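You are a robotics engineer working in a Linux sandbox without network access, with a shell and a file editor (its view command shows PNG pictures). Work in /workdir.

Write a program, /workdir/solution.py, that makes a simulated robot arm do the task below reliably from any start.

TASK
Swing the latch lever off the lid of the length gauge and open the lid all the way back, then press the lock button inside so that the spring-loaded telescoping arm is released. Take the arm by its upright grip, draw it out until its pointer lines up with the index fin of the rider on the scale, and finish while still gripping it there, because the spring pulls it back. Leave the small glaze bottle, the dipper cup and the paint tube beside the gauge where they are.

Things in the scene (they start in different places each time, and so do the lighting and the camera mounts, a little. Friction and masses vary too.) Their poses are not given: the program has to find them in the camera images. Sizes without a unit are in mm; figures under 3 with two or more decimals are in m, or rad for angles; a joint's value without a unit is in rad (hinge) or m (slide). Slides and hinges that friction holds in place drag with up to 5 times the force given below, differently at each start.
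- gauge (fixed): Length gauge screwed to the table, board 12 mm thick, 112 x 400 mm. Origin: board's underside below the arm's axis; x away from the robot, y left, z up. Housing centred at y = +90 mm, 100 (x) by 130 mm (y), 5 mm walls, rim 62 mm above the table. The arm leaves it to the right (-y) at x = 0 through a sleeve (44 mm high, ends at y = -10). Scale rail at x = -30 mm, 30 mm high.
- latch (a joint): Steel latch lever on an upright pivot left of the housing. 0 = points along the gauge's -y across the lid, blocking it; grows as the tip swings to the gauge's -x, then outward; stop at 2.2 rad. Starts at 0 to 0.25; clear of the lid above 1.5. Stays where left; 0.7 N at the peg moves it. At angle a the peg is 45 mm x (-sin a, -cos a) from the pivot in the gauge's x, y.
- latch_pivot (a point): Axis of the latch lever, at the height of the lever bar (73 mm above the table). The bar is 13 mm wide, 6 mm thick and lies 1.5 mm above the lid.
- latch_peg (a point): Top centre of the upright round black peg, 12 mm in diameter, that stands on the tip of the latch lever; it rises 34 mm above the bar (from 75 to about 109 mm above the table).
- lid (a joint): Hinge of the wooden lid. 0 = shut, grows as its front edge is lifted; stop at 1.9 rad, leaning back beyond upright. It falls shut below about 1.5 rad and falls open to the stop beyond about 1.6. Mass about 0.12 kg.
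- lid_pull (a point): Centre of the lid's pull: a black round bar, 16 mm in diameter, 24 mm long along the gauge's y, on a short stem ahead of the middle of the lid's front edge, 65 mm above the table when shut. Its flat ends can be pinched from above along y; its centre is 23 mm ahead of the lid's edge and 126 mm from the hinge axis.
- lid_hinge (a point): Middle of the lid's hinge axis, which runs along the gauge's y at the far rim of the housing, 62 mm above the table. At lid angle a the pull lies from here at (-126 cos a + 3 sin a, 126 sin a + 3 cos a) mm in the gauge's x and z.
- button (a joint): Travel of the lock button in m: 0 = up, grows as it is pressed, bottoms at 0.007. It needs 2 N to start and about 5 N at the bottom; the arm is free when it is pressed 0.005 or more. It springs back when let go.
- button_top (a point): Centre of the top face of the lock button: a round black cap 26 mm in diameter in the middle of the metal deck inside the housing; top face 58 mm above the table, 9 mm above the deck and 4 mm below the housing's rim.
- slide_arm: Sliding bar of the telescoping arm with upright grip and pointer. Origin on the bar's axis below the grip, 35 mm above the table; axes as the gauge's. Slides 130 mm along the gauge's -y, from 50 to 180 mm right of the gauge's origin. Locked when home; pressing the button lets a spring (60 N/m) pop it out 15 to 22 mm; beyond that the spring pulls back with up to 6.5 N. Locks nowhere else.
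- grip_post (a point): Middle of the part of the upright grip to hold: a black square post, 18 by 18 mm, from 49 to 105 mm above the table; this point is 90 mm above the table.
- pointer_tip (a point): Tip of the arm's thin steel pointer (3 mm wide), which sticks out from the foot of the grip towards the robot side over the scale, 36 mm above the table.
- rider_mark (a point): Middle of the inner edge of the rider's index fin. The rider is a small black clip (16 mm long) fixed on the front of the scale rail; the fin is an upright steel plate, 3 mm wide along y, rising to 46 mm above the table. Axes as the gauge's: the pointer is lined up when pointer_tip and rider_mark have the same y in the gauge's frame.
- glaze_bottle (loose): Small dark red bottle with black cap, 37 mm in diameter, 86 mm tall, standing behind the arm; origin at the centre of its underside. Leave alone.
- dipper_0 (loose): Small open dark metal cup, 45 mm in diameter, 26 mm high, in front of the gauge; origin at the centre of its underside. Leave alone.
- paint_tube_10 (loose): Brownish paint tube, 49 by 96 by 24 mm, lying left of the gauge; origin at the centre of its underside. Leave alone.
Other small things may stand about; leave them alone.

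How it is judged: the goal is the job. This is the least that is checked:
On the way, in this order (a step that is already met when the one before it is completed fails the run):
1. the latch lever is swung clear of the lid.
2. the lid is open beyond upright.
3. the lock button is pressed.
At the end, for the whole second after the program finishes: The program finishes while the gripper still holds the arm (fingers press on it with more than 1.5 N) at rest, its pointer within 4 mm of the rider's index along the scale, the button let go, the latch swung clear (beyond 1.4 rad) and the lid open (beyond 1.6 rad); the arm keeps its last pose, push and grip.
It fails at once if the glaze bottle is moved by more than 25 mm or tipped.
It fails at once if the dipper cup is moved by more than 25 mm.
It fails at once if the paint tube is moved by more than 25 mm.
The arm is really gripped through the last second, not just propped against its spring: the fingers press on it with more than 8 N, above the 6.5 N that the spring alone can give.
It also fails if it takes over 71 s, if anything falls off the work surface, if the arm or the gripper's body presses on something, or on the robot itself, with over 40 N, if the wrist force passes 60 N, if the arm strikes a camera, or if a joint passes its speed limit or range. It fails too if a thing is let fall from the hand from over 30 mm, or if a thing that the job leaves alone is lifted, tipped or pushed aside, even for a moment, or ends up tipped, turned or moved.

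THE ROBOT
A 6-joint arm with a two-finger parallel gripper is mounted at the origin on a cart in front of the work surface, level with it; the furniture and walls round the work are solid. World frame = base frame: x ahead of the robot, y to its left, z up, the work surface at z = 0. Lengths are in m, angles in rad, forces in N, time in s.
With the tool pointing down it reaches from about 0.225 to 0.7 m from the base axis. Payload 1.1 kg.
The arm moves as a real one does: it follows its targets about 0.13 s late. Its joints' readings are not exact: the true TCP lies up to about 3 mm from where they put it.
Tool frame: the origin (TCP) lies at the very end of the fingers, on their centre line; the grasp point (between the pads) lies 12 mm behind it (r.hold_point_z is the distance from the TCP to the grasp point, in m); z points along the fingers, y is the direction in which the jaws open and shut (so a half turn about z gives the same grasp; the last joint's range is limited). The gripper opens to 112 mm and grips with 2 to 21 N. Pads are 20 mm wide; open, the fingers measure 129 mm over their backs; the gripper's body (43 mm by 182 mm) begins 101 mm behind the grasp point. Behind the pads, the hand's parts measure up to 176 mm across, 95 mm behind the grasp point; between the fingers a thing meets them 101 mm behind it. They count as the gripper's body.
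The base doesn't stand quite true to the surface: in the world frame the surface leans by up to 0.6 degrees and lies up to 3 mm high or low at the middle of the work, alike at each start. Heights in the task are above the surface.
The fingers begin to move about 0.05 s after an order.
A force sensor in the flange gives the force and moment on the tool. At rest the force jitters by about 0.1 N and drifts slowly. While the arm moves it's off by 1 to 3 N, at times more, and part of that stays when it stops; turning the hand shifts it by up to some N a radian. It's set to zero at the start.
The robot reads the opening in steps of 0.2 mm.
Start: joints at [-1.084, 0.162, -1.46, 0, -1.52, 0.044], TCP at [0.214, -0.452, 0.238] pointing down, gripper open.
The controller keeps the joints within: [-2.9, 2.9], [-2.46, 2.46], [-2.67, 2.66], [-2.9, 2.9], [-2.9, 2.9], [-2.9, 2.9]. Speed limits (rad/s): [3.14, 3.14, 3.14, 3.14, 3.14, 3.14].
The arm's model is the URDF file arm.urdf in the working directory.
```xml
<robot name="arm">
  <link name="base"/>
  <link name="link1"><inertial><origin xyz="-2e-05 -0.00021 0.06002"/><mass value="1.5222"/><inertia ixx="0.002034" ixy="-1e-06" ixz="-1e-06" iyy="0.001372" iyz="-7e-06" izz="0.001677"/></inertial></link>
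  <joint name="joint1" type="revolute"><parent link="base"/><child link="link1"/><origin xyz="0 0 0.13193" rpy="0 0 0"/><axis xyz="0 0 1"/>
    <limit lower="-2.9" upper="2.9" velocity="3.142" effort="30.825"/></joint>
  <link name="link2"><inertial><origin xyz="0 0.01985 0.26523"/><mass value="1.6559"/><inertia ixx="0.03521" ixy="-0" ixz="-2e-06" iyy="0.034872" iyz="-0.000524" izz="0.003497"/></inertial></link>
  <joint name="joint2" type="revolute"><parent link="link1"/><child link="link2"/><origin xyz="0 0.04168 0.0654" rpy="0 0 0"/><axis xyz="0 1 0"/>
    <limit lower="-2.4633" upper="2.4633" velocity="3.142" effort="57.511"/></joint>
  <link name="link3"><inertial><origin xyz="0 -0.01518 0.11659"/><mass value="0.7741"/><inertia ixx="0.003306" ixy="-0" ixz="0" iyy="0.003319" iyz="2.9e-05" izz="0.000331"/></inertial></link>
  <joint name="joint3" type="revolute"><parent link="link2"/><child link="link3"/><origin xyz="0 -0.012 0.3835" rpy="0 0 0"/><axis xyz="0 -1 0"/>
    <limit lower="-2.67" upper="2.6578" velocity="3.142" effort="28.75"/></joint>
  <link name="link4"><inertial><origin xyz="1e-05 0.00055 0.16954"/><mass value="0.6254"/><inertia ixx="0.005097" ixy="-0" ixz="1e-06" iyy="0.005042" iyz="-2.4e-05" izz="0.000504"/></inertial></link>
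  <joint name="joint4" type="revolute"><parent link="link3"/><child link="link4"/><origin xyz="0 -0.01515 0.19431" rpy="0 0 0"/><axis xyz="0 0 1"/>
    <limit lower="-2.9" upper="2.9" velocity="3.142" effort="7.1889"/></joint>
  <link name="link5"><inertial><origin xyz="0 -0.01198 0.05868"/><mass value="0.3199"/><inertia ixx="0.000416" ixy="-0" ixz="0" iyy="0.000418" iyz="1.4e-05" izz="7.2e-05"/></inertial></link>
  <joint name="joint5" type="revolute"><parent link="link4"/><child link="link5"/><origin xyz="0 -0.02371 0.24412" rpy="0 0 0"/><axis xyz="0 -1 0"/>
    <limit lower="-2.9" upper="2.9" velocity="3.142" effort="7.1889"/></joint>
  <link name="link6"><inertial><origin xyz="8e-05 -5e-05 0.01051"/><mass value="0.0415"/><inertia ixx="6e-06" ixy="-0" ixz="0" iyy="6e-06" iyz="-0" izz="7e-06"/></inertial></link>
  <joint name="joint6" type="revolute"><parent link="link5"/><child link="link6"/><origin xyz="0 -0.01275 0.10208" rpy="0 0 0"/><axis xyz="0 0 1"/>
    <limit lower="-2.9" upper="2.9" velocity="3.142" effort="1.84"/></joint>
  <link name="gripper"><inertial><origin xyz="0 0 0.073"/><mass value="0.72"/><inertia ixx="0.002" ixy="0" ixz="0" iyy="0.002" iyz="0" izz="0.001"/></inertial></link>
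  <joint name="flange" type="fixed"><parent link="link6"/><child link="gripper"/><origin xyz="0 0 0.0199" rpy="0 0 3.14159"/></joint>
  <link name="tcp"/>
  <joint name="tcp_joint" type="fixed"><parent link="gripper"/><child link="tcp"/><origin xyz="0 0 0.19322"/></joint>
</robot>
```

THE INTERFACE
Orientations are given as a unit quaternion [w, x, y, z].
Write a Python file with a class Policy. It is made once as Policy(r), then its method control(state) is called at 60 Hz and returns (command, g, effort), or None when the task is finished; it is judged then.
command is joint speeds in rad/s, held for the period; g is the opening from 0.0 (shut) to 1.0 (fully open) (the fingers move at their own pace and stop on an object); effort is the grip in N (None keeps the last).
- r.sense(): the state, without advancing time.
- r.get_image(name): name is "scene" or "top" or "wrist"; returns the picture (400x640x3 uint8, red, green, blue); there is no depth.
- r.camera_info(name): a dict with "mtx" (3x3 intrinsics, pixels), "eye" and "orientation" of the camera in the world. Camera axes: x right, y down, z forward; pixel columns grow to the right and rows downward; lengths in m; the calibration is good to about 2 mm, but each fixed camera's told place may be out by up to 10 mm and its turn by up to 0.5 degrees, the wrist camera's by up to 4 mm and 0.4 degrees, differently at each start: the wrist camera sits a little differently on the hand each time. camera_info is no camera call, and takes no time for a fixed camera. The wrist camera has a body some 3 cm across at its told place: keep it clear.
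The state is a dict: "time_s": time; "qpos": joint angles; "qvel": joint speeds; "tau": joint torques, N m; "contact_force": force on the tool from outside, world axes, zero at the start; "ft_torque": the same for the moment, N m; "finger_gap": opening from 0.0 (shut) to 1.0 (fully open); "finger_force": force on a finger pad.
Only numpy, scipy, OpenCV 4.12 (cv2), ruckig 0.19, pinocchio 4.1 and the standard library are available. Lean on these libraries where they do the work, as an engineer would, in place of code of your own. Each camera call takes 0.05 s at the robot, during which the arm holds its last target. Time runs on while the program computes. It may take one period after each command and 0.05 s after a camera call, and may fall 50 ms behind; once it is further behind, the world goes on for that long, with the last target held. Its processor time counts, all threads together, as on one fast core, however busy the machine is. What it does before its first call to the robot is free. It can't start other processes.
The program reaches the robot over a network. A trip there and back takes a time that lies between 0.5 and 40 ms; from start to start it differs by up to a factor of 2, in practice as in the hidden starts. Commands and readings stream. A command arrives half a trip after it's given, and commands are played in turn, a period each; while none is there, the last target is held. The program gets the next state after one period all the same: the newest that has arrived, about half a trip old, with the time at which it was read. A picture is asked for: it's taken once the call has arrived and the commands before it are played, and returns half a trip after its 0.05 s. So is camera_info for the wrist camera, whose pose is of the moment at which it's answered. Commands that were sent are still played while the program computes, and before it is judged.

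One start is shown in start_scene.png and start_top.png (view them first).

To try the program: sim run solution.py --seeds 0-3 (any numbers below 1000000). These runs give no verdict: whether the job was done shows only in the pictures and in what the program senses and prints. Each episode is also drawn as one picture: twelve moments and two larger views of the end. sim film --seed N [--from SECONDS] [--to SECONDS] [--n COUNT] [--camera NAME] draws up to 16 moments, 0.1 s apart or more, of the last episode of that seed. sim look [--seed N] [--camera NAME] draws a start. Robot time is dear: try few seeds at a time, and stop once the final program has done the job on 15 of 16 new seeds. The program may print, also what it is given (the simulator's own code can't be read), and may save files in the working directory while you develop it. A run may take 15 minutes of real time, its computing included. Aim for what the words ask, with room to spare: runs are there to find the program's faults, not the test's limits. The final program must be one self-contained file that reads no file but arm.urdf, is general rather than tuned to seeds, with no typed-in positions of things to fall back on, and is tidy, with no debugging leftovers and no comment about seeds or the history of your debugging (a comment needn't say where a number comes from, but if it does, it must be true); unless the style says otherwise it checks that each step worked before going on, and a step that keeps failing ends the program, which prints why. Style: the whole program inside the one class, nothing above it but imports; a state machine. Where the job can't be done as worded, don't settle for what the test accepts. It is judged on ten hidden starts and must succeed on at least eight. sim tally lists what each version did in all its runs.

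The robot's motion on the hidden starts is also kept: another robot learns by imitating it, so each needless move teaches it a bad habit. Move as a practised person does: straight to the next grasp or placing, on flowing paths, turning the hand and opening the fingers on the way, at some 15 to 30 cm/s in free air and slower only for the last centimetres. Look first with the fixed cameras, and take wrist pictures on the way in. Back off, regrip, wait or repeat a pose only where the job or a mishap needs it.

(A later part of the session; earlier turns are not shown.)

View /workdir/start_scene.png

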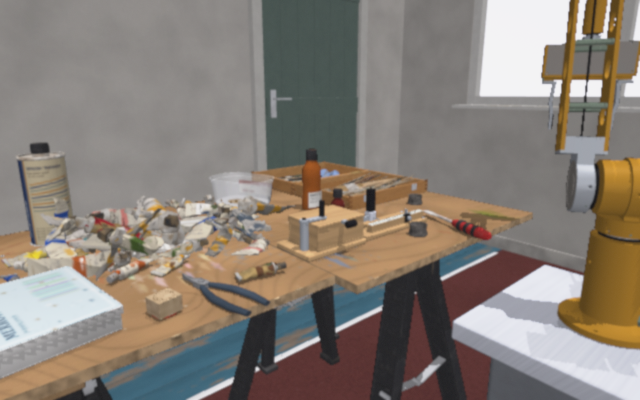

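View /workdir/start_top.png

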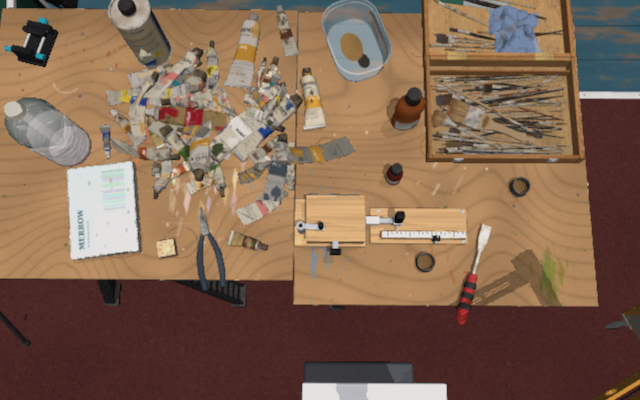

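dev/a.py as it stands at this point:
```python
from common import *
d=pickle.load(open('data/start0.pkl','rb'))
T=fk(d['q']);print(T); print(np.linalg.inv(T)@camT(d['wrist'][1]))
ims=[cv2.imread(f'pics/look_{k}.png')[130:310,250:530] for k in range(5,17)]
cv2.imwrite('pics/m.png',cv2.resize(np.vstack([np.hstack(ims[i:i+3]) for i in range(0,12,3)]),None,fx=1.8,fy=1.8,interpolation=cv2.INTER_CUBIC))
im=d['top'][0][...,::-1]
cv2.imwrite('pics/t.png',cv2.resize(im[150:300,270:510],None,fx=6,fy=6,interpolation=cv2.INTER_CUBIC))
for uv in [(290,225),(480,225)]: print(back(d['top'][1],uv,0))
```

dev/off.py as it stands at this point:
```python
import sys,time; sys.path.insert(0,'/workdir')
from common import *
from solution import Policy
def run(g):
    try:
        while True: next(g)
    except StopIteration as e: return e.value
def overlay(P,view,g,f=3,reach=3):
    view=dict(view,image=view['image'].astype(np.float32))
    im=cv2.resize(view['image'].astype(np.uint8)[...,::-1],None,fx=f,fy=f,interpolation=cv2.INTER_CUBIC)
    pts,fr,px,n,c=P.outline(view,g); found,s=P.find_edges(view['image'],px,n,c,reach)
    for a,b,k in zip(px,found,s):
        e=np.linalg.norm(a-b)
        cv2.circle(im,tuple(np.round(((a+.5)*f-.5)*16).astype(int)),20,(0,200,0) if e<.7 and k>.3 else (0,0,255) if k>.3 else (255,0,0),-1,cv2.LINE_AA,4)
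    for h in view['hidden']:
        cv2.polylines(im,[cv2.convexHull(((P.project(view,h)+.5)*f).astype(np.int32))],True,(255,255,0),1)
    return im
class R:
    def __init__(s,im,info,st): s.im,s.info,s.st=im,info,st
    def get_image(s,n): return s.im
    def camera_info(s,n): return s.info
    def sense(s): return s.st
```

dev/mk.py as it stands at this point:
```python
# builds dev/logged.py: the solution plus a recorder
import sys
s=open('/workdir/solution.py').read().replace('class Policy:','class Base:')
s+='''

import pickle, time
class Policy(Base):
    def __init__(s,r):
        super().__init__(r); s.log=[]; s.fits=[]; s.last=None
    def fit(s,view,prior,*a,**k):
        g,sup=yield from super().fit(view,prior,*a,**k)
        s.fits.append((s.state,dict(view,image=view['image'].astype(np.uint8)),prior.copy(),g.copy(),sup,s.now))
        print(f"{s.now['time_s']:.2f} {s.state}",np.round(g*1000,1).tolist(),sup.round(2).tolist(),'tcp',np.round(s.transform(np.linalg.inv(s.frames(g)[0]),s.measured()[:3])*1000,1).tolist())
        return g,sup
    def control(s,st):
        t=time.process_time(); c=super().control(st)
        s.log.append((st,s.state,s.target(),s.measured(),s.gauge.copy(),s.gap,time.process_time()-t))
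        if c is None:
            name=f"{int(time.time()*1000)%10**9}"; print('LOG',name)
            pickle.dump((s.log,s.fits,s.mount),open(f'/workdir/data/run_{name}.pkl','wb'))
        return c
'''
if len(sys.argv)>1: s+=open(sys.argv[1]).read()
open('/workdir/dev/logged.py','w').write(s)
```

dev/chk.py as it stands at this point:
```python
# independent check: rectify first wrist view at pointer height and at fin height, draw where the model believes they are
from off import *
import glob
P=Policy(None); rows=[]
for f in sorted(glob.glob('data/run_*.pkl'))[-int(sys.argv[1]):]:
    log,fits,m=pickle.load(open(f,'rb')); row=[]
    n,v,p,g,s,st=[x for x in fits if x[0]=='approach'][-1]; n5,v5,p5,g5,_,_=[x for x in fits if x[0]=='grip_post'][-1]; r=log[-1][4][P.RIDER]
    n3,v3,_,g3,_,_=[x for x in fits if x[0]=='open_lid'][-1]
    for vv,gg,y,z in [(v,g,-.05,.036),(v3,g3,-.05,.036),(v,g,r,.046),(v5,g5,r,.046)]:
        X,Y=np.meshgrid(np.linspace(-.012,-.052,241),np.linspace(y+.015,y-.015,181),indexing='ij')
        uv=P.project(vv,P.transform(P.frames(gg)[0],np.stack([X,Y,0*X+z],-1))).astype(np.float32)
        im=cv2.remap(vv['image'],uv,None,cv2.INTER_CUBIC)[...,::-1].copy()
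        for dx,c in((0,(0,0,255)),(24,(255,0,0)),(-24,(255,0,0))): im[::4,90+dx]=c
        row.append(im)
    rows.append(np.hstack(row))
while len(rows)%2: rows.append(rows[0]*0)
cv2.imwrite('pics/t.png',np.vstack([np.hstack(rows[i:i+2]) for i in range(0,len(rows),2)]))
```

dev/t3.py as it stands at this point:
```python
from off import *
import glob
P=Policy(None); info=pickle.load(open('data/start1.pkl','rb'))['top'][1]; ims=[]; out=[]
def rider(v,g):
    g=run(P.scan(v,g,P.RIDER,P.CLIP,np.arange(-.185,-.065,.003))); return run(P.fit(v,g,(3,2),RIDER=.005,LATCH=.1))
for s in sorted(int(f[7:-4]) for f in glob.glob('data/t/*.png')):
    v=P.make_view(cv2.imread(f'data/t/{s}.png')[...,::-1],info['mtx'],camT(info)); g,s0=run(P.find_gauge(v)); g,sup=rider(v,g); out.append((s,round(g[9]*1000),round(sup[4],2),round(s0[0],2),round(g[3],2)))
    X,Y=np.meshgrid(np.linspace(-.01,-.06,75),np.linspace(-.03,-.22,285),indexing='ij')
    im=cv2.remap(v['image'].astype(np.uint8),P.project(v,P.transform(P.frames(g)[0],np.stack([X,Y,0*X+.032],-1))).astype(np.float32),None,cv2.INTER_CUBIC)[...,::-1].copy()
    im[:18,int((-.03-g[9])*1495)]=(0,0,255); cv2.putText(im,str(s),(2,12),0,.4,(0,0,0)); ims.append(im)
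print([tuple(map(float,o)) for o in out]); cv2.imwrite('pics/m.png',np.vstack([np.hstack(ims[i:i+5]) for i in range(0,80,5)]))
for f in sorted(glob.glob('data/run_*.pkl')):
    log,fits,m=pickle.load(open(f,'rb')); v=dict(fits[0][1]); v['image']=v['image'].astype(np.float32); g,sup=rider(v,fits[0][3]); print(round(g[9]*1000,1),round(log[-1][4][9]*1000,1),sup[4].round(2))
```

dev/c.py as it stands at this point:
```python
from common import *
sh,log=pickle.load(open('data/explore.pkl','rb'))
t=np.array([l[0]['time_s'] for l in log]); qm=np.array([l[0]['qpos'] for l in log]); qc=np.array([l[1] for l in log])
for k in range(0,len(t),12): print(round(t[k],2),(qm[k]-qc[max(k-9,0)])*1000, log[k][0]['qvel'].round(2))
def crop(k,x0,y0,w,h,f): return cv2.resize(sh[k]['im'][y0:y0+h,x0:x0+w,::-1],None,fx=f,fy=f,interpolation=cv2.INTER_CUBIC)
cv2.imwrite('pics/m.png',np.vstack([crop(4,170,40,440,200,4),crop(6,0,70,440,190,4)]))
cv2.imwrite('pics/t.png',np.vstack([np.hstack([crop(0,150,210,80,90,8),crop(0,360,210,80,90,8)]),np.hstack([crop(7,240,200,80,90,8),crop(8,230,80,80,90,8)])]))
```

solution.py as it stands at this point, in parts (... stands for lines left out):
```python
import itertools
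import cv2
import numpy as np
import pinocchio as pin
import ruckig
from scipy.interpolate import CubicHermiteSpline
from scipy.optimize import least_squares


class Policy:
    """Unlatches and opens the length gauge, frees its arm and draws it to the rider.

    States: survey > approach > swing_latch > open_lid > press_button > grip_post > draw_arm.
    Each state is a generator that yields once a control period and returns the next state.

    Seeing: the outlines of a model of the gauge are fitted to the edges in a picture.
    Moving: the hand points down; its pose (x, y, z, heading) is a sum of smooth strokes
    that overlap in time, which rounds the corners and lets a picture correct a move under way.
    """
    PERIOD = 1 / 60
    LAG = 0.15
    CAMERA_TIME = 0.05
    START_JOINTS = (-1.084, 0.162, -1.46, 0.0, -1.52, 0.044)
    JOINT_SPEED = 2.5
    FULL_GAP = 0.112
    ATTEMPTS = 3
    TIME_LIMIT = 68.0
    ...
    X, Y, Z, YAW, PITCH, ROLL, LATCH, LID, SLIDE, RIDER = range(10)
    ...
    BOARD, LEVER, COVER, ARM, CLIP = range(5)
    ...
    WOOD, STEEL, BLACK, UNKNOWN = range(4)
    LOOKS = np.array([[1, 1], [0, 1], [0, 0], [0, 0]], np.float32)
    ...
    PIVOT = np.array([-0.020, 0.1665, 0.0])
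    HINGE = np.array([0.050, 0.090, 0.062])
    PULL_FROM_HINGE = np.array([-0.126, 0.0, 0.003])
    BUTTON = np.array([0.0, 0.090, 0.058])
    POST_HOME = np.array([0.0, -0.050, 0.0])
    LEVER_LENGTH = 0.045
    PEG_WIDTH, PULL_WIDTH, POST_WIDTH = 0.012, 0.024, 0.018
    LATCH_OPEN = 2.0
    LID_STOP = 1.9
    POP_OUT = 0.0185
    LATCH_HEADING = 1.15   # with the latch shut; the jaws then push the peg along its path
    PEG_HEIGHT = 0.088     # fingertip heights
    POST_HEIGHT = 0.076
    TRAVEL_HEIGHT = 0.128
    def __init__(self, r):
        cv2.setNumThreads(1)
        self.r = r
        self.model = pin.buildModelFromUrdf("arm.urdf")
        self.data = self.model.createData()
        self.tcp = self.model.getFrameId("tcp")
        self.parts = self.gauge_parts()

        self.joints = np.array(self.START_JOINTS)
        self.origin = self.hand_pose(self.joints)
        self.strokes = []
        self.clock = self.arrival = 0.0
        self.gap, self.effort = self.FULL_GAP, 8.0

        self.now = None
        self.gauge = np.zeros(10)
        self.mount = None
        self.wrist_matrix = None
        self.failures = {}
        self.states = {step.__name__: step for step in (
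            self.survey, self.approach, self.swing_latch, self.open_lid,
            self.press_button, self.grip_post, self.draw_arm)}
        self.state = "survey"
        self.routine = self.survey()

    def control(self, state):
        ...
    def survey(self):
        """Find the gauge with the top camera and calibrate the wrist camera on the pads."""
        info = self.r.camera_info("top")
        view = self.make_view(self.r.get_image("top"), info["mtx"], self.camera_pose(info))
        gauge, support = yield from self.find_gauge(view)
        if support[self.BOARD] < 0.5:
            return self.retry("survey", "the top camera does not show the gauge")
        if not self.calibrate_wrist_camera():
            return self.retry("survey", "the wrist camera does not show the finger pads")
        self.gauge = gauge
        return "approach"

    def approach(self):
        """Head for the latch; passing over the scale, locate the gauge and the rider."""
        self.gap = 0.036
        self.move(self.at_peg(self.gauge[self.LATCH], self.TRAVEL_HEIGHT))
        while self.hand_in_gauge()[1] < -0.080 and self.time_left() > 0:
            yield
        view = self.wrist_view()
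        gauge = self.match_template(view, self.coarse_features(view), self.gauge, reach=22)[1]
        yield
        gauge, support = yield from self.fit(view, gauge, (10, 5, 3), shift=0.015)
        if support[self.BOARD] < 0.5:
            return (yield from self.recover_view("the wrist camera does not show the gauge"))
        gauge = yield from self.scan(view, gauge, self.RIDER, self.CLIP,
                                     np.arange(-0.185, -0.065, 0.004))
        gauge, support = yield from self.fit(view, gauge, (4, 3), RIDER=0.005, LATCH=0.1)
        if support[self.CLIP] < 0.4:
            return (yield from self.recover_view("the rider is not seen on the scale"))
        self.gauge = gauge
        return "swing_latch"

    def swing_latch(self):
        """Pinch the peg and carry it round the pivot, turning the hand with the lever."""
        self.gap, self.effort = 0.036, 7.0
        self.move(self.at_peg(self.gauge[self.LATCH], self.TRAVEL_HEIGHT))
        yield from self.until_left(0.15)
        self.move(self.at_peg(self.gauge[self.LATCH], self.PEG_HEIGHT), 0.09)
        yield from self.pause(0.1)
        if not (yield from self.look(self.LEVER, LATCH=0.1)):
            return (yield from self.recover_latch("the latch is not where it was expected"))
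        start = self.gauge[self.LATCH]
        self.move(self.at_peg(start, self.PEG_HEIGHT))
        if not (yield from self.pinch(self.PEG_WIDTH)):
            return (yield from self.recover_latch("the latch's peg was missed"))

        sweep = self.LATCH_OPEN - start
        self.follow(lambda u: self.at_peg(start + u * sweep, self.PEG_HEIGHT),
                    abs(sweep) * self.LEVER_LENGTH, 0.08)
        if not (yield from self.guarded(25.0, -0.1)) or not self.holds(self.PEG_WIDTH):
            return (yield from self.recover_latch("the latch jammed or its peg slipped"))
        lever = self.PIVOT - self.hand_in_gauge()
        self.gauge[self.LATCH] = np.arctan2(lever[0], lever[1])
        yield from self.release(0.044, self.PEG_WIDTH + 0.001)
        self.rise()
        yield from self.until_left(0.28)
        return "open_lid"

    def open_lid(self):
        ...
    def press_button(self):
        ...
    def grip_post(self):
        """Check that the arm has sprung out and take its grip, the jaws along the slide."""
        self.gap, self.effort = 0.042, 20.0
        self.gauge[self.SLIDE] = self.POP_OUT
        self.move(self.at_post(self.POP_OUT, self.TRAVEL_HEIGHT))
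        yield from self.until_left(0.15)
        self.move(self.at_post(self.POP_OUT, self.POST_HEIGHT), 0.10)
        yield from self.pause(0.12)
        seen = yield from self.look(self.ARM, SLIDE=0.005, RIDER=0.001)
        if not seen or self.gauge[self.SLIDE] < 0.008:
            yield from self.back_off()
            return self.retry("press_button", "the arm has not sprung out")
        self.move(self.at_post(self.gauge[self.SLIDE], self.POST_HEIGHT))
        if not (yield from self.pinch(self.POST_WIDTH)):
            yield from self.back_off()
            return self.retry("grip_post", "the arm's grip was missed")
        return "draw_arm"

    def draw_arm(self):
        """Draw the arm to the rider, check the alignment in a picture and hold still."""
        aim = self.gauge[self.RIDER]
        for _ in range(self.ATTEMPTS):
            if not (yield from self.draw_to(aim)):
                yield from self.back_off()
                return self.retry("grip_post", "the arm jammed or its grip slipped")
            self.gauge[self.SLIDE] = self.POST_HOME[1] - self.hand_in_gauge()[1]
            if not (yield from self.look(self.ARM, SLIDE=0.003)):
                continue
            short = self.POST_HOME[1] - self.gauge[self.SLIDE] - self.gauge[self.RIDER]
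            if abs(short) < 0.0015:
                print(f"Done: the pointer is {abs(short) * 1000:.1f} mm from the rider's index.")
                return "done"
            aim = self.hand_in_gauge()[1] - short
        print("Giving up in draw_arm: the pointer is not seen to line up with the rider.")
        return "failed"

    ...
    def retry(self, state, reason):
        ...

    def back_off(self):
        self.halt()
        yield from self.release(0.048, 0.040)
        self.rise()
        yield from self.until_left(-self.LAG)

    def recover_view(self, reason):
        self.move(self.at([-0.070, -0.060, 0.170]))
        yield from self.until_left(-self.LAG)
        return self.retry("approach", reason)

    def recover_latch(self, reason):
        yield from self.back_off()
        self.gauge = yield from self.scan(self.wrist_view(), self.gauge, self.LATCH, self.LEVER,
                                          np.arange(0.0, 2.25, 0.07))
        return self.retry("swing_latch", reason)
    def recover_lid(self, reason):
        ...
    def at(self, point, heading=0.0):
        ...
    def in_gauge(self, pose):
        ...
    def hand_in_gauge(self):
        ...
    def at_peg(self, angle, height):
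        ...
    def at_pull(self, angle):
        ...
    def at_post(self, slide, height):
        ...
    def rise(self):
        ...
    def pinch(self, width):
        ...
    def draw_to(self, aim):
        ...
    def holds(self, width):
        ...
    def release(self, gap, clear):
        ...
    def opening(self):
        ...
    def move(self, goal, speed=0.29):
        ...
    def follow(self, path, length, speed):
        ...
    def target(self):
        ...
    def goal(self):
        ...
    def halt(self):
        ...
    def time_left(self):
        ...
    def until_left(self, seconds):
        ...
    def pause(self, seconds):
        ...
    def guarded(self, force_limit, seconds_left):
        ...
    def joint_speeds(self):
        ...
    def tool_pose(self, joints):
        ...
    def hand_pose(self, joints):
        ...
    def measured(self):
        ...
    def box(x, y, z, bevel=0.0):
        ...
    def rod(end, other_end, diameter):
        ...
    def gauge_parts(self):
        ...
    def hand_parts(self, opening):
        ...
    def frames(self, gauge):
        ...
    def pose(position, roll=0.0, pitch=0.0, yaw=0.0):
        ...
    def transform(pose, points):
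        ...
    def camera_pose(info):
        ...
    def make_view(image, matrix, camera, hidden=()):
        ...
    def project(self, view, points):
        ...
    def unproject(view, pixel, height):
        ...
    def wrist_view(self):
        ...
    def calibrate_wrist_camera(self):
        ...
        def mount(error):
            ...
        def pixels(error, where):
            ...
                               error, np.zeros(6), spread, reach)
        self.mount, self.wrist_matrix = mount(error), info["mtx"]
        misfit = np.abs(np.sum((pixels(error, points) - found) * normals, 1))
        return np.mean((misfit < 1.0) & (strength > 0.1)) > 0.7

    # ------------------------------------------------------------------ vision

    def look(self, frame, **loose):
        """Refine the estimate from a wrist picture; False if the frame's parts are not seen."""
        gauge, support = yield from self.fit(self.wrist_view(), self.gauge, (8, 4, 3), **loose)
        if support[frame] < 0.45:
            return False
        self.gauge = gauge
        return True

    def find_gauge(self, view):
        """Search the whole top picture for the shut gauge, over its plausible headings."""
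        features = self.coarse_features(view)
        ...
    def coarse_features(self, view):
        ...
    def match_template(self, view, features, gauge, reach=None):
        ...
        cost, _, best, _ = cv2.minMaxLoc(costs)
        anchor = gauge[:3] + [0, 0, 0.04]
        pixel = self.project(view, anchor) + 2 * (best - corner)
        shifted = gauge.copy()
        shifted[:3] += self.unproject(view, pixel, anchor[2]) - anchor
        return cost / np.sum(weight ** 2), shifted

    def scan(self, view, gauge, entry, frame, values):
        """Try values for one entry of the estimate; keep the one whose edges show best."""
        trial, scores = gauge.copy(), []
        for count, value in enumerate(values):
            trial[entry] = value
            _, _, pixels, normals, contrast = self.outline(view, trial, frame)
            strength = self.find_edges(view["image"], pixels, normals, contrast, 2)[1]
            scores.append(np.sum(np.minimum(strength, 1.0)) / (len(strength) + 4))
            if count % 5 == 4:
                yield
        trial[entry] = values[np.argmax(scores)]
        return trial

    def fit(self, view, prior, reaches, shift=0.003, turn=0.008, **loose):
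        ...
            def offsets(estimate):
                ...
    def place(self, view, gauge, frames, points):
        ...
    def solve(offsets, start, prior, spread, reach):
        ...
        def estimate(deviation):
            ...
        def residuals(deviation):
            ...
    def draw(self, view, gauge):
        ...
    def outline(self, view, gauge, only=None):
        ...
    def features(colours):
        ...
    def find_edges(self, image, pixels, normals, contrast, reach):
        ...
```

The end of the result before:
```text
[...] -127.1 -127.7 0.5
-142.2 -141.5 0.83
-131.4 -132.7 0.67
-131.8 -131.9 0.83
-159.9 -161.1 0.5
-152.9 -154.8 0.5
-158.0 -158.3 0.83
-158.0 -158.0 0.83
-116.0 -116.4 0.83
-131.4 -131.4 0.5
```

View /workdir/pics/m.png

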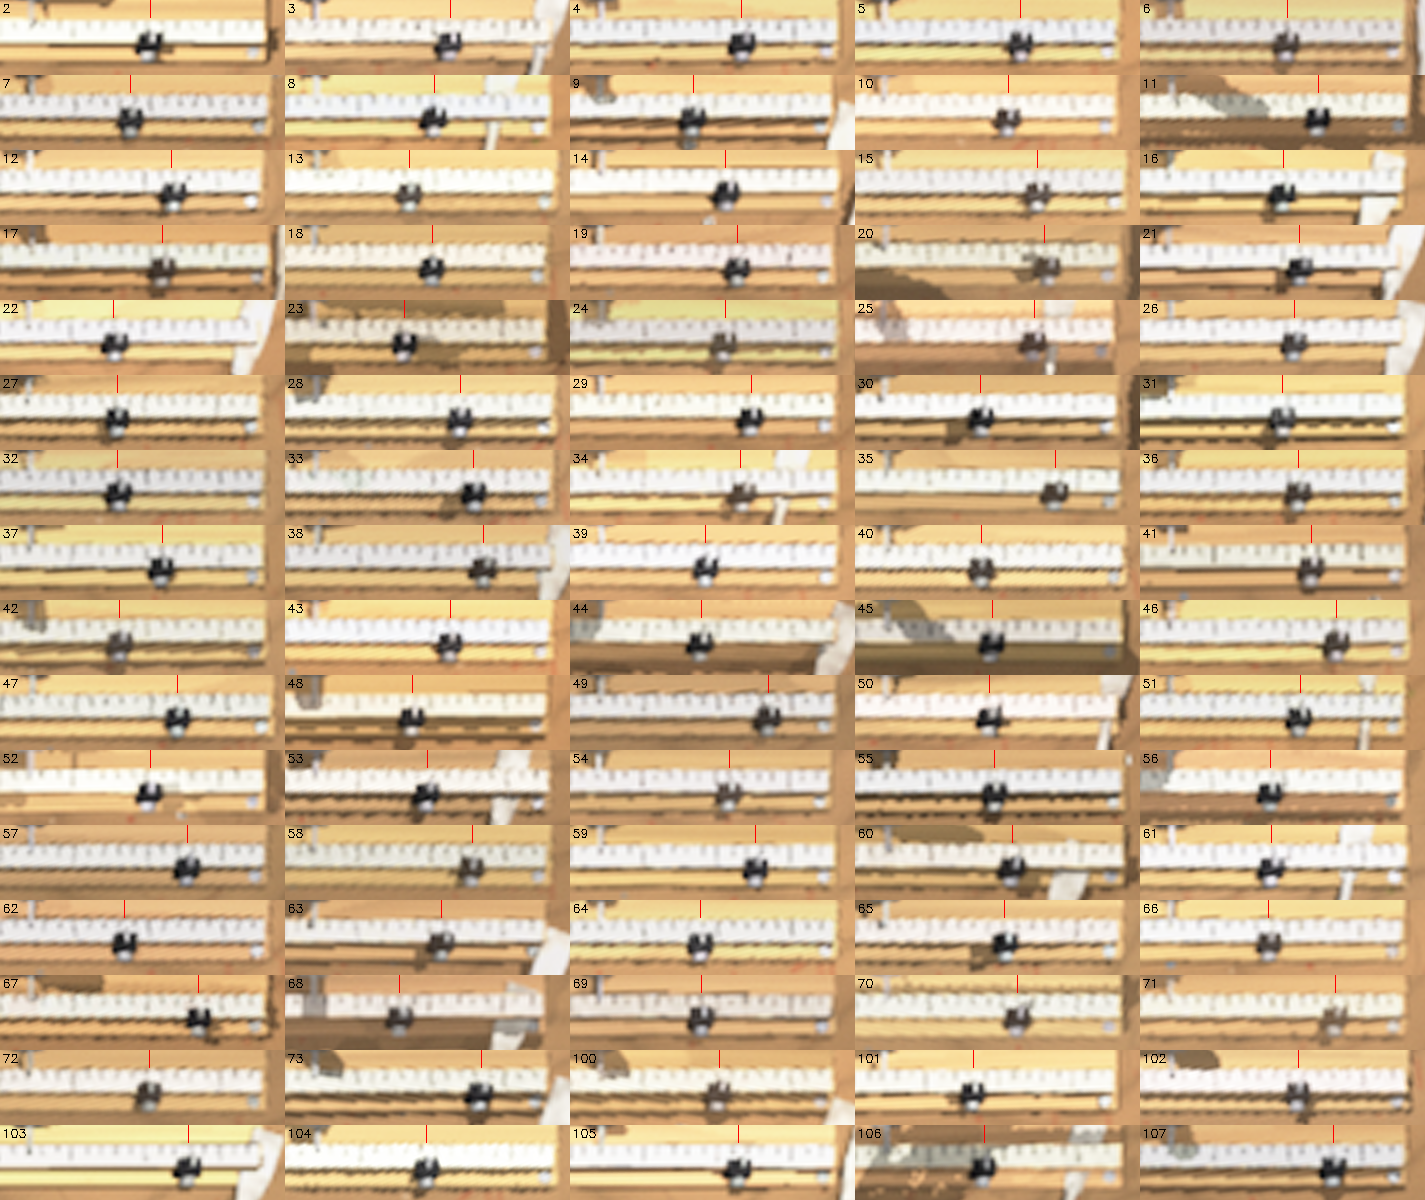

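```bash
cd /workdir; python - <<'E'
s=open('solution.py').read()
def rep(a,b):
    global s
    assert s.count(a)==1,a
    s=s.replace(a,b)
rep('"""Find the gauge with the top camera and calibrate the wrist camera on the pads."""','"""Find the gauge and its rider from the top; calibrate the wrist camera on the pads."""')
rep("""        self.gauge = gauge
        return "approach"
""","""        gauge = yield from self.scan_rider(view, gauge)
        self.gauge, _ = yield from self.fit(view, gauge, (3, 2), RIDER=0.005, LATCH=0.1)
        return "approach"
""")
rep('"""Head for the latch; passing over the scale, locate the gauge and the rider."""','"""Head for the latch, taking out the top camera\'s error with a picture on the way."""')
i=s.index("        if support[self.BOARD] < 0.5:\n            return (yield from self.recover_view("); j=s.index('        return "swing_latch"')
s=s[:i]+'''        if support[self.BOARD] < 0.35:  # the picture may be blurred by the motion
            yield from self.overlook()
            return self.retry("approach", "the wrist camera does not show the gauge")
        self.gauge = gauge
'''+s[j:]
rep("self.look(self.LEVER, LATCH=0.1))","self.look(self.LEVER, (12, 6, 3), shift=0.006, LATCH=0.1))")
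rep("self.look(self.ARM, SLIDE=0.005, RIDER=0.001)","self.look(self.ARM, SLIDE=0.005)")
rep("""            return self.retry("press_button", "the arm has not sprung out")
""","""            return self.retry("press_button", "the arm has not sprung out")
        if not self.rider_confirmed:
            return (yield from self.recover_rider("the rider is not where it was expected"))
""")
rep("""        aim = self.gauge[self.RIDER]
""","""        yield from self.look(self.ARM, SLIDE=0.003)  # at rest, so the sharpest picture to aim by
        aim = self.gauge[self.RIDER]
""")
rep('''    def recover_view(self, reason):
        self.move(self.at([-0.070, -0.060, 0.170]))
        yield from self.until_left(-self.LAG)
        return self.retry("approach", reason)
''','''    def overlook(self):
        """Stop where the wrist camera sees the whole scale."""
        self.move(self.at([-0.070, -0.060, 0.170]))
        yield from self.until_left(-self.LAG)

    def recover_rider(self, reason):
        yield from self.back_off()
        yield from self.overlook()
        self.gauge = yield from self.scan_rider(self.wrist_view(), self.gauge)
        yield from self.look(self.CLIP)
        return self.retry("grip_post", reason)
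''')
rep('''    def look(self, frame, **loose):
        """Refine the estimate from a wrist picture; False if the frame's parts are not seen."""
        gauge, support = yield from self.fit(self.wrist_view(), self.gauge, (8, 4, 3), **loose)
        if support[frame] < 0.45:
            return False
''','''    def look(self, frame, reaches=(8, 4, 3), **loose):
        """Refine the estimate from a wrist picture; False if the frame's parts are not seen.

        The rider's place is refined too, whenever it shows clearly.
        """
        view = self.wrist_view()
        gauge, support = yield from self.fit(view, self.gauge, reaches, RIDER=0.0015, **loose)
        if support[frame] < 0.45:
            return False
        if support[self.CLIP] > 0.6:
            self.rider_confirmed = True
        else:
            gauge[self.RIDER] = self.gauge[self.RIDER]
''')
rep('''    def scan(self, view, gauge, entry''','''    def scan_rider(self, view, gauge):
        return self.scan(view, gauge, self.RIDER, self.CLIP, np.arange(-0.185, -0.065, 0.003))

    def scan(self, view, gauge, entry''')
rep("        self.mount = None\n","        self.rider_confirmed = False\n        self.mount = None\n")
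rep("            if count % 5 == 4:","            if count % 10 == 9:")
open('solution.py','w').write(s)
E
cat > dev/replay.py <<'E'
from off import *
import glob
P=Policy(None); rng=np.random.default_rng(0)
for f in sorted(glob.glob('data/run_*.pkl')):
    log,fits,m=pickle.load(open(f,'rb')); r=log[-1][4][9]; o=[]; bad=0
    for n,v,p,g,s,st in fits:
        if n in('survey','approach'): continue
        v=dict(v,image=v['image'].astype(np.float32)); p=g.copy(); p[9]=r+.002
        h,sup=run(P.fit(v,p,(8,4,3),RIDER=.0015)); o.append(f"{n[:4]} {(h[9]-r)*1000:+.1f}/{sup[4]:.2f}")
        if n=='swing_latch':
            for k in range(12):
                a=rng.uniform(0,6.3); p=g.copy(); p[:2]+=.007*np.array([np.cos(a),np.sin(a)]); p[2]+=rng.uniform(-.003,.003); p[3]+=rng.uniform(-.01,.01); p[6]+=rng.uniform(-.06,.06)
                h,sup=run(P.fit(v,p,(12,6,3),shift=.006,LATCH=.1,RIDER=.0015)); P.gauge=h; A=P.at_peg(h[6],.09); P.gauge=g; bad+=np.linalg.norm((A-P.at_peg(g[6],.09))[:3])>.0015
    print(f[-7:-4],'bad',bad,' | '.join(o))
E
python dev/replay.py
```

```text
477 bad 0 swin +1.2/1.00 | open +1.1/1.00 | pres +1.6/0.57 | pres +1.5/0.25 | grip +0.4/1.00 | draw +2.0/0.00
879 bad 0 swin +2.0/0.00 | open +1.1/1.00 | pres +1.5/0.50 | grip +0.2/0.92 | draw +2.0/0.00
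227 bad 0 swin +2.0/0.00 | open +0.7/1.00 | pres +1.5/0.57 | grip +0.2/0.80 | draw +2.0/0.00 | draw +2.0/0.00
717 bad 0 swin +2.0/0.00 | open +1.1/1.00 | pres +1.3/0.71 | grip +0.5/0.80 | draw +2.0/0.00
394 bad 0 swin +2.0/0.00 | open +0.9/1.00 | pres +0.9/0.56 | grip +0.2/0.91 | draw +2.0/0.00
089 bad 0 swin +2.0/0.00 | open +0.9/1.00 | pres +1.5/0.43 | grip +0.2/0.91 | draw +2.0/0.00
334 bad 0 swin +2.0/0.00 | open +1.2/1.00 | pres +1.4/0.38 | grip +0.5/0.92 | draw +2.0/0.00 | draw +2.0/0.00
224 bad 0 swin +2.0/0.00 | swin +2.0/0.00 | open +0.7/1.00 | swin +1.2/1.00 | open +1.0/1.00 | open +0.7/1.00 | grip +0.2/0.91 | pres +0.7/0.55 | grip +0.2/0.91 | grip +0.3/0.92 | draw +2.0/0.00
846 bad 0 swin +2.0/0.00 | open +0.7/1.00 | pres +0.9/0.71 | grip +0.2/1.00 | draw +2.0/0.00
497 bad 0 swin +2.0/0.00 | open +0.8/0.93 | pres +1.5/0.50 | grip +0.2/0.86 | draw +2.0/0.00 | draw +2.0/0.00
```

```bash
cd /workdir; awk 'length>100{print FNR": "length}' solution.py; python dev/mk.py; sim run dev/logged.py --seeds 100,68; python dev/chk.py 2
```

View /workdir/pics/t.png

```text
seed 100: ran (16.22 s, 0.15 s of it while the program computed)
  peaks (forces smoothed over 0.04 s; joint_speed as a share of its limit): {'wrist_N': 12.03, 'joint_speed': 0.68}
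  printed:
    0.24 survey [530.0, -51.3, 0.2, 46.6, -0.6, 1.2, 102.0, 0.0, 0.0, -125.0] [0.88, 1.0, 0.88, 0.95, 0.0] tcp [-332.6, -382.9, 236.0]
    0.42 survey [529.9, -51.2, 0.2, 46.8, -0.6, 2.3, 99.8, 0.0, 0.0, -131.4] [0.89, 1.0, 0.91, 0.95, 0.5] tcp [-332.7, -382.7, 236.5]
    2.16 approach [532.5, -33.1, 0.4, 60.9, 0.3, -0.5, 99.8, 0.0, 0.0, -131.4] [0.63, 0.42, 0.51, 0.41, 0.06] tcp [-137.3, -71.3, 168.3]
    3.11 swing_latch [535.9, -36.6, -1.3, 58.0, 3.6, -6.3, 100.0, 0.0, 0.0, -131.4] [1.0, 0.95, 0.81, 0.0, 0.0] tcp [-30.3, 124.0, 130.9]
    6.68 open_lid [534.7, -38.2, -1.8, 56.8, -2.6, 2.1, 1954.8, 0.0, 0.0, -130.8] [0.96, 0.78, 0.89, 0.99, 0.94] tcp [-73.1, 92.1, 126.1]
    10.08 press_button [531.7, -38.4, -2.2, 51.6, -0.7, 1.8, 1954.8, 1885.9, 0.0, -131.2] [0.98, 1.0, 0.69, 0.91, 0.43] tcp [7.7, 87.5, 168.2]
    12.83 grip_post [533.0, -39.1, -3.3, 52.1, 3.2, -0.3, 1954.8, 1885.9, 17.4, -131.3] [0.97, 0.95, 0.0, 0.98, 0.92] tcp [-2.6, -68.2, 128.0]
    13.76 draw_arm [532.9, -37.9, -3.2, 50.6, -0.2, -1.0, 1954.8, 1885.9, 17.7, -131.6] [1.0, 0.0, 0.0, 0.97, 0.92] tcp [0.7, -67.7, 76.5]
    14.91 draw_arm [532.4, -37.4, -3.6, 50.8, -0.5, -0.6, 1954.8, 1885.9, 82.3, -131.6] [0.98, 0.0, 0.0, 0.97, 0.0] tcp [0.8, -132.5, 76.6]
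    Done: the pointer is 0.7 mm from the rider's index.
    LOG 219364496
seed 68: ran (16.23 s, 0.12 s of it while the program computed)
  peaks (forces smoothed over 0.04 s; joint_speed as a share of its limit): {'wrist_N': 9.35, 'joint_speed': 0.68}
  printed:
    0.22 survey [532.1, -57.3, 0.4, 10.9, -2.8, 1.1, 121.4, 0.0, 0.0, -125.0] [0.93, 1.0, 1.0, 0.94, 0.17] tcp [-320.1, -388.6, 236.4]
    0.41 survey [532.1, -57.3, 0.7, 11.0, -4.8, 1.9, 122.0, 0.0, 0.0, -109.3] [0.98, 1.0, 1.0, 0.94, 0.83] tcp [-319.9, -388.5, 237.2]
    2.17 approach [513.5, -64.3, -2.9, 18.2, -1.9, 3.0, 122.0, 0.0, 0.0, -109.3] [0.96, 0.77, 0.98, 0.9, 0.93] tcp [-109.2, -43.7, 170.3]
    3.09 swing_latch [515.7, -64.4, -1.2, 19.9, 1.8, -3.3, 117.5, 0.0, 0.0, -109.3] [0.93, 0.97, 0.86, 0.0, 0.0] tcp [-29.9, 120.2, 127.7]
    6.69 open_lid [515.2, -64.6, -1.7, 17.3, -3.1, 0.9, 1887.9, 0.0, 0.0, -109.4] [1.0, 0.76, 0.89, 1.0, 1.0] tcp [-74.0, 90.7, 126.5]
    10.12 press_button [514.6, -64.6, -0.6, 17.3, -0.5, 4.0, 1887.9, 1892.7, 0.0, -109.7] [0.97, 0.18, 0.91, 0.95, 0.5] tcp [5.3, 92.5, 166.5]
    12.93 grip_post [513.2, -64.9, -3.2, 18.2, 2.3, 0.3, 1887.9, 1892.7, 17.0, -109.5] [0.95, 1.0, 0.0, 0.98, 0.17] tcp [-0.1, -69.7, 129.5]
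    13.88 draw_arm [513.0, -64.3, -3.1, 19.8, -0.1, 0.5, 1887.9, 1892.7, 17.1, -110.3] [0.98, 0.0, 0.0, 1.0, 1.0] tcp [0.6, -67.2, 76.5]
    14.92 draw_arm [512.7, -64.2, -3.4, 17.9, -0.4, -0.3, 1887.9, 1892.7, 60.6, -110.3] [0.94, 0.0, 0.0, 1.0, 0.0] tcp [0.6, -110.6, 76.6]
    Done: the pointer is 0.3 mm from the rider's index.
    LOG 219354492
seed 68 drawn, picture: /workdir/pics/film_23_68.png
seed 100 drawn, picture: /workdir/pics/film_23_100.png
2 run
```

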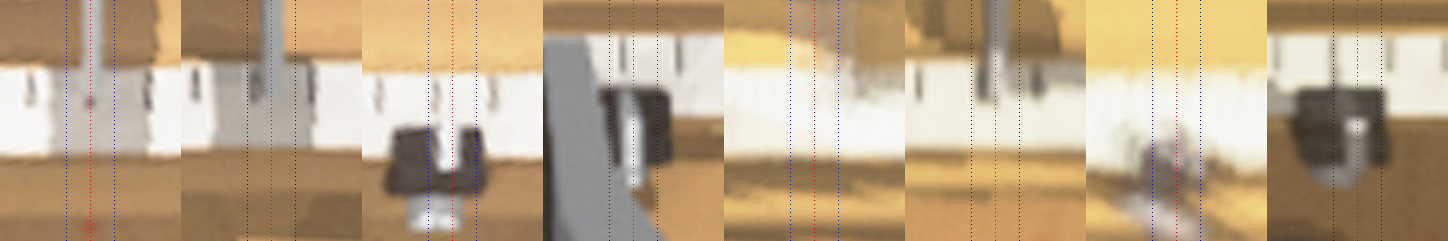

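```bash
cd /workdir; sim run solution.py --seeds 200-215 | grep -v "printed:" | sed 's/(forces smoothed.*limit)//'; sim tally
```

```text
seed 200: ran (16.96 s, 0.13 s of it while the program computed)
  peaks : {'wrist_N': 8.13, 'joint_speed': 0.64}
    Done: the pointer is 0.3 mm from the rider's index.
seed 201: ran (16.67 s, 0.13 s of it while the program computed)
  peaks : {'wrist_N': 8.14, 'joint_speed': 0.65}
    Done: the pointer is 0.5 mm from the rider's index.
seed 202: ran (16.74 s, 0.14 s of it while the program computed)
  peaks : {'wrist_N': 10.71, 'joint_speed': 0.67}
    Done: the pointer is 0.1 mm from the rider's index.
seed 203: ran (17.48 s, 0.12 s of it while the program computed)
  peaks : {'wrist_N': 10.73, 'joint_speed': 0.65}
    Done: the pointer is 0.3 mm from the rider's index.
seed 204: ran (17.42 s, 0.12 s of it while the program computed)
  peaks : {'wrist_N': 10.93, 'joint_speed': 0.64}
    Done: the pointer is 0.4 mm from the rider's index.
seed 205: ran (16.64 s, 0.12 s of it while the program computed)
  peaks : {'wrist_N': 10.48, 'joint_speed': 0.65}
    Done: the pointer is 1.0 mm from the rider's index.
seed 206: ran (16.32 s, 0.12 s of it while the program computed)
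  peaks : {'wrist_N': 7.79, 'joint_speed': 0.67}
    Done: the pointer is 0.3 mm from the rider's index.
seed 207: ran (16.43 s, 0.12 s of it while the program computed)
  peaks : {'wrist_N': 8.02, 'joint_speed': 0.66}
    Done: the pointer is 0.2 mm from the rider's index.
seed 208: ran (16.52 s, 0.1 s of it while the program computed)
  peaks : {'wrist_N': 7.11, 'joint_speed': 0.67}
    Done: the pointer is 0.4 mm from the rider's index.
seed 209: ran (16.93 s, 0.21 s of it while the program computed)
  peaks : {'wrist_N': 10.12, 'joint_speed': 0.67}
    Done: the pointer is 0.3 mm from the rider's index.
seed 210: ran (16.66 s, 0.13 s of it while the program computed)
  peaks : {'wrist_N': 11.26, 'joint_speed': 0.65}
    Done: the pointer is 0.0 mm from the rider's index.
seed 211: ran (16.28 s, 0.12 s of it while the program computed)
  peaks : {'wrist_N': 10.97, 'joint_speed': 0.67}
    Done: the pointer is 0.3 mm from the rider's index.
seed 212: ran (16.72 s, 0.12 s of it while the program computed)
  peaks : {'wrist_N': 11.3, 'joint_speed': 0.67}
    Done: the pointer is 0.2 mm from the rider's index.
seed 213: ran (16.72 s, 0.11 s of it while the program computed)
  peaks : {'wrist_N': 7.32, 'joint_speed': 0.64}
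    Done: the pointer is 0.2 mm from the rider's index.
seed 214: ran (16.37 s, 0.12 s of it while the program computed)
  peaks : {'wrist_N': 10.77, 'joint_speed': 0.68}
    Done: the pointer is 0.7 mm from the rider's index.
seed 215: ran (16.56 s, 0.12 s of it while the program computed)
  peaks : {'wrist_N': 10.71, 'joint_speed': 0.67}
    Done: the pointer is 0.2 mm from the rider's index.
seed 200 drawn, picture: /workdir/pics/film_39_200.png
seed 201 drawn, picture: /workdir/pics/film_39_201.png
seed 202 drawn, picture: /workdir/pics/film_39_202.png
seed 203 drawn, picture: /workdir/pics/film_39_203.png
seed 204 drawn, picture: /workdir/pics/film_39_204.png
seed 205 drawn, picture: /workdir/pics/film_39_205.png
seed 206 drawn, picture: /workdir/pics/film_39_206.png
seed 207 drawn, picture: /workdir/pics/film_39_207.png
seed 208 drawn, picture: /workdir/pics/film_39_208.png
seed 209 drawn, picture: /workdir/pics/film_39_209.png
seed 210 drawn, picture: /workdir/pics/film_39_210.png
seed 211 drawn, picture: /workdir/pics/film_39_211.png
seed 212 drawn, picture: /workdir/pics/film_39_212.png
seed 213 drawn, picture: /workdir/pics/film_39_213.png
seed 214 drawn, picture: /workdir/pics/film_39_214.png
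seed 215 drawn, picture: /workdir/pics/film_39_215.png
16 run
version 1, dev/cap.py: 2 runs, on seeds 0-1; peak wrist force 0 N, highest fall 0 mm, largest shift of a thing to be left alone 2 mm
version 2, dev/explore.py: 1 runs, on seeds 0; peak wrist force 2 N, highest fall 0 mm, largest shift of a thing to be left alone 3 mm
version 3, dev/logged.py: 1 runs, on seeds 0; peak wrist force 12 N, highest fall 0 mm, largest shift of a thing to be left alone 3 mm
version 4, dev/logged.py: 3 runs, on seeds 1-3; peak wrist force 12 N, highest fall 0 mm, largest shift of a thing to be left alone 3 mm
version 5, dev/logged.py: 3 runs, on seeds 20,25,33; peak wrist force 11 N, highest fall 0 mm, largest shift of a thing to be left alone 3 mm
version 6, dev/logged.py: 1 runs, on seeds 33; peak wrist force 12 N, highest fall 0 mm, largest shift of a thing to be left alone 3 mm
version 7, solution.py: 8 runs, on seeds 100-107; peak wrist force 12 N, highest fall 0 mm, largest shift of a thing to be left alone 3 mm
version 8, dev/logged.py: 2 runs, on seeds 100,106; peak wrist force 12 N, highest fall 0 mm, largest shift of a thing to be left alone 3 mm
version 9, dev/logged.py: 2 runs, on seeds 68,100; peak wrist force 12 N, highest fall 0 mm, largest shift of a thing to be left alone 3 mm
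version 10, solution.py as it stands: 16 runs, on seeds 200-215; peak wrist force 11 N, highest fall 0 mm, largest shift of a thing to be left alone 3 mm
```

```bash
cd /workdir; python - <<'E'
import cv2,numpy as np
t=[]
for s in range(200,216):
    im=cv2.imread(f'pics/film_39_{s}.png'); a=np.hstack([cv2.resize(im[830:1050,0:480],None,fx=.9,fy=.9),im[810:1008,810:1110]]); cv2.putText(a,str(s),(4,16),0,.6,(255,255,255),2); t.append(a)
cv2.imwrite('pics/m.png',np.vstack([np.hstack(t[i:i+2]) for i in range(0,16,2)]))
E
sim film --seed 204 --from 3 --to 13 --n 16 --camera wrist
```

View /workdir/pics/m.png

```text
picture: /workdir/pics/part_0_204.png
```

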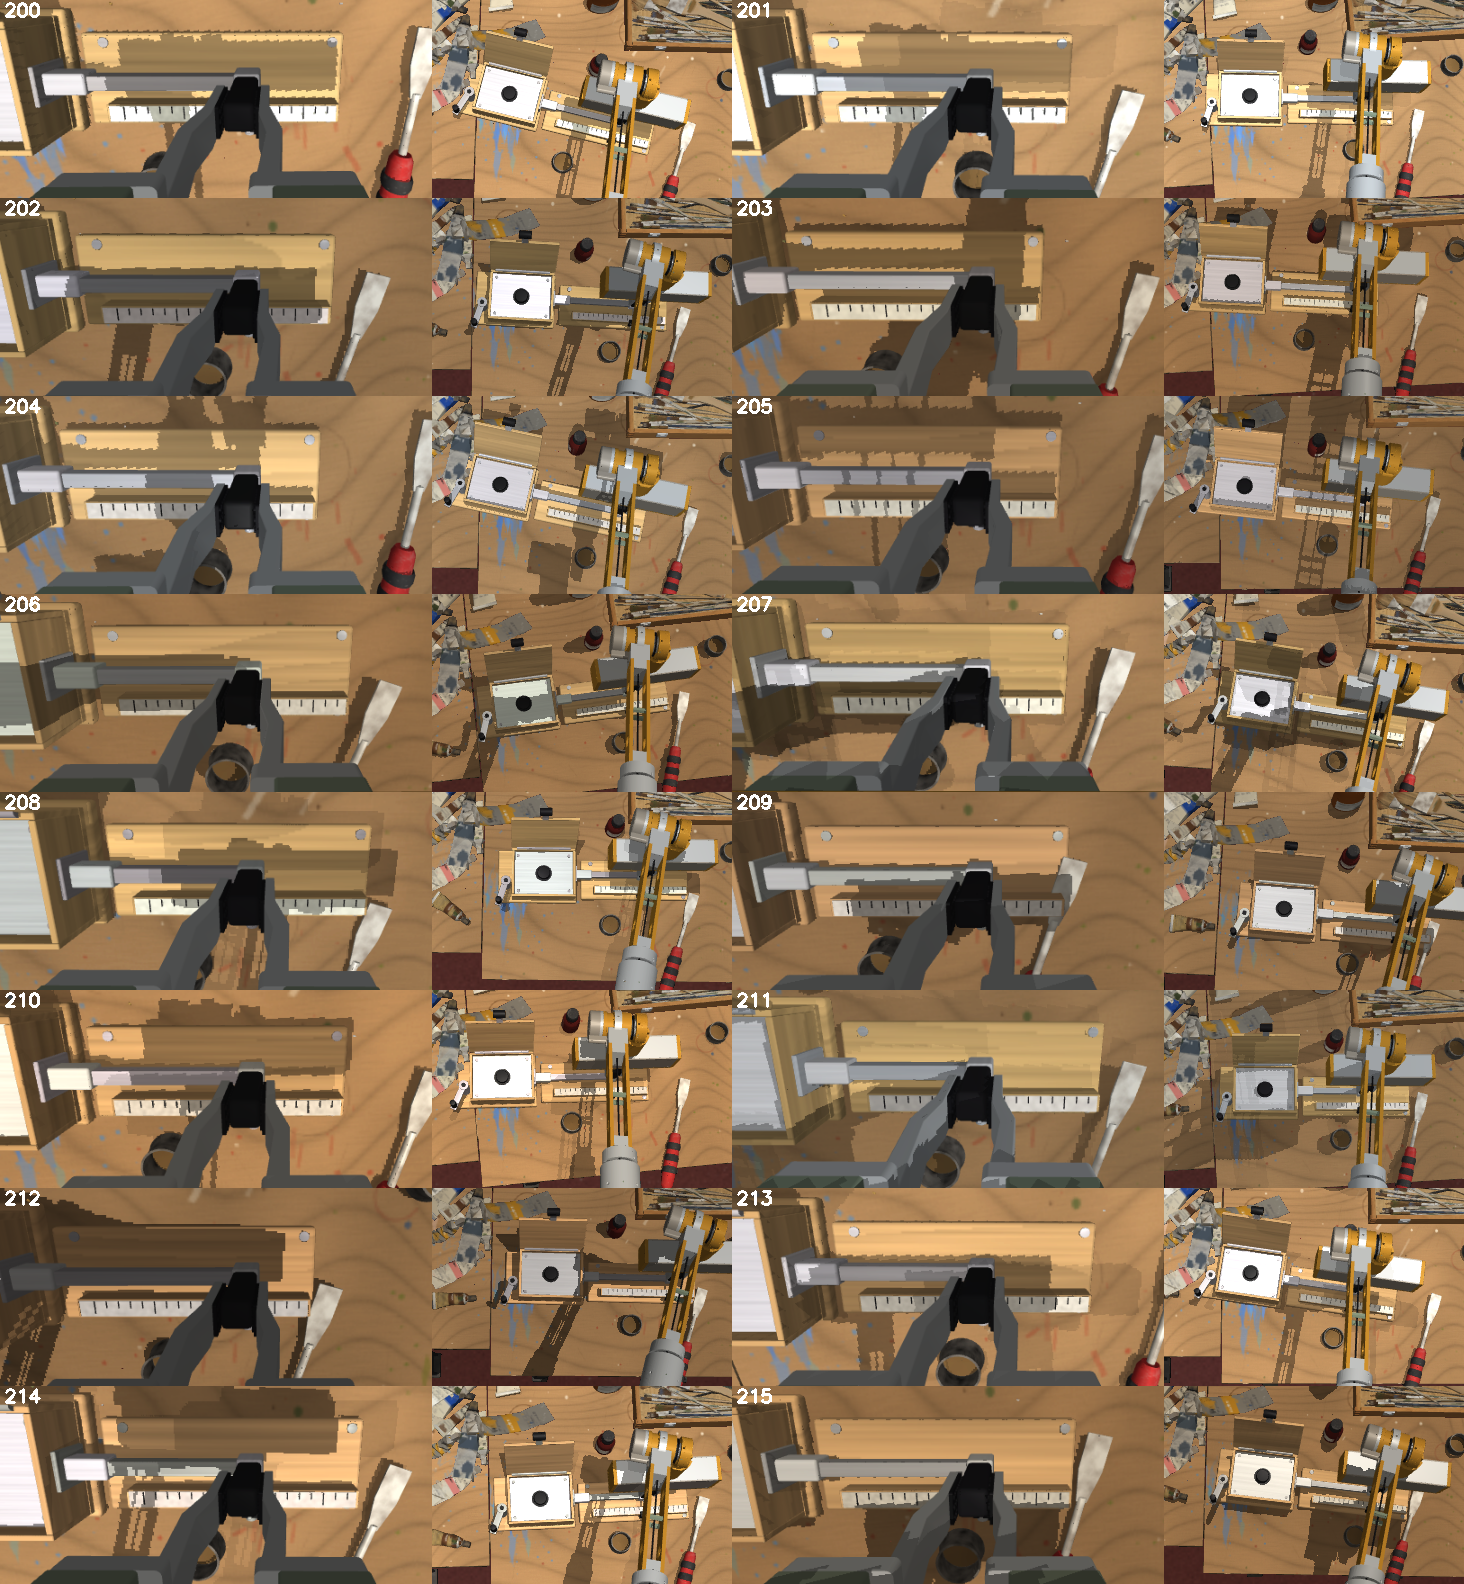

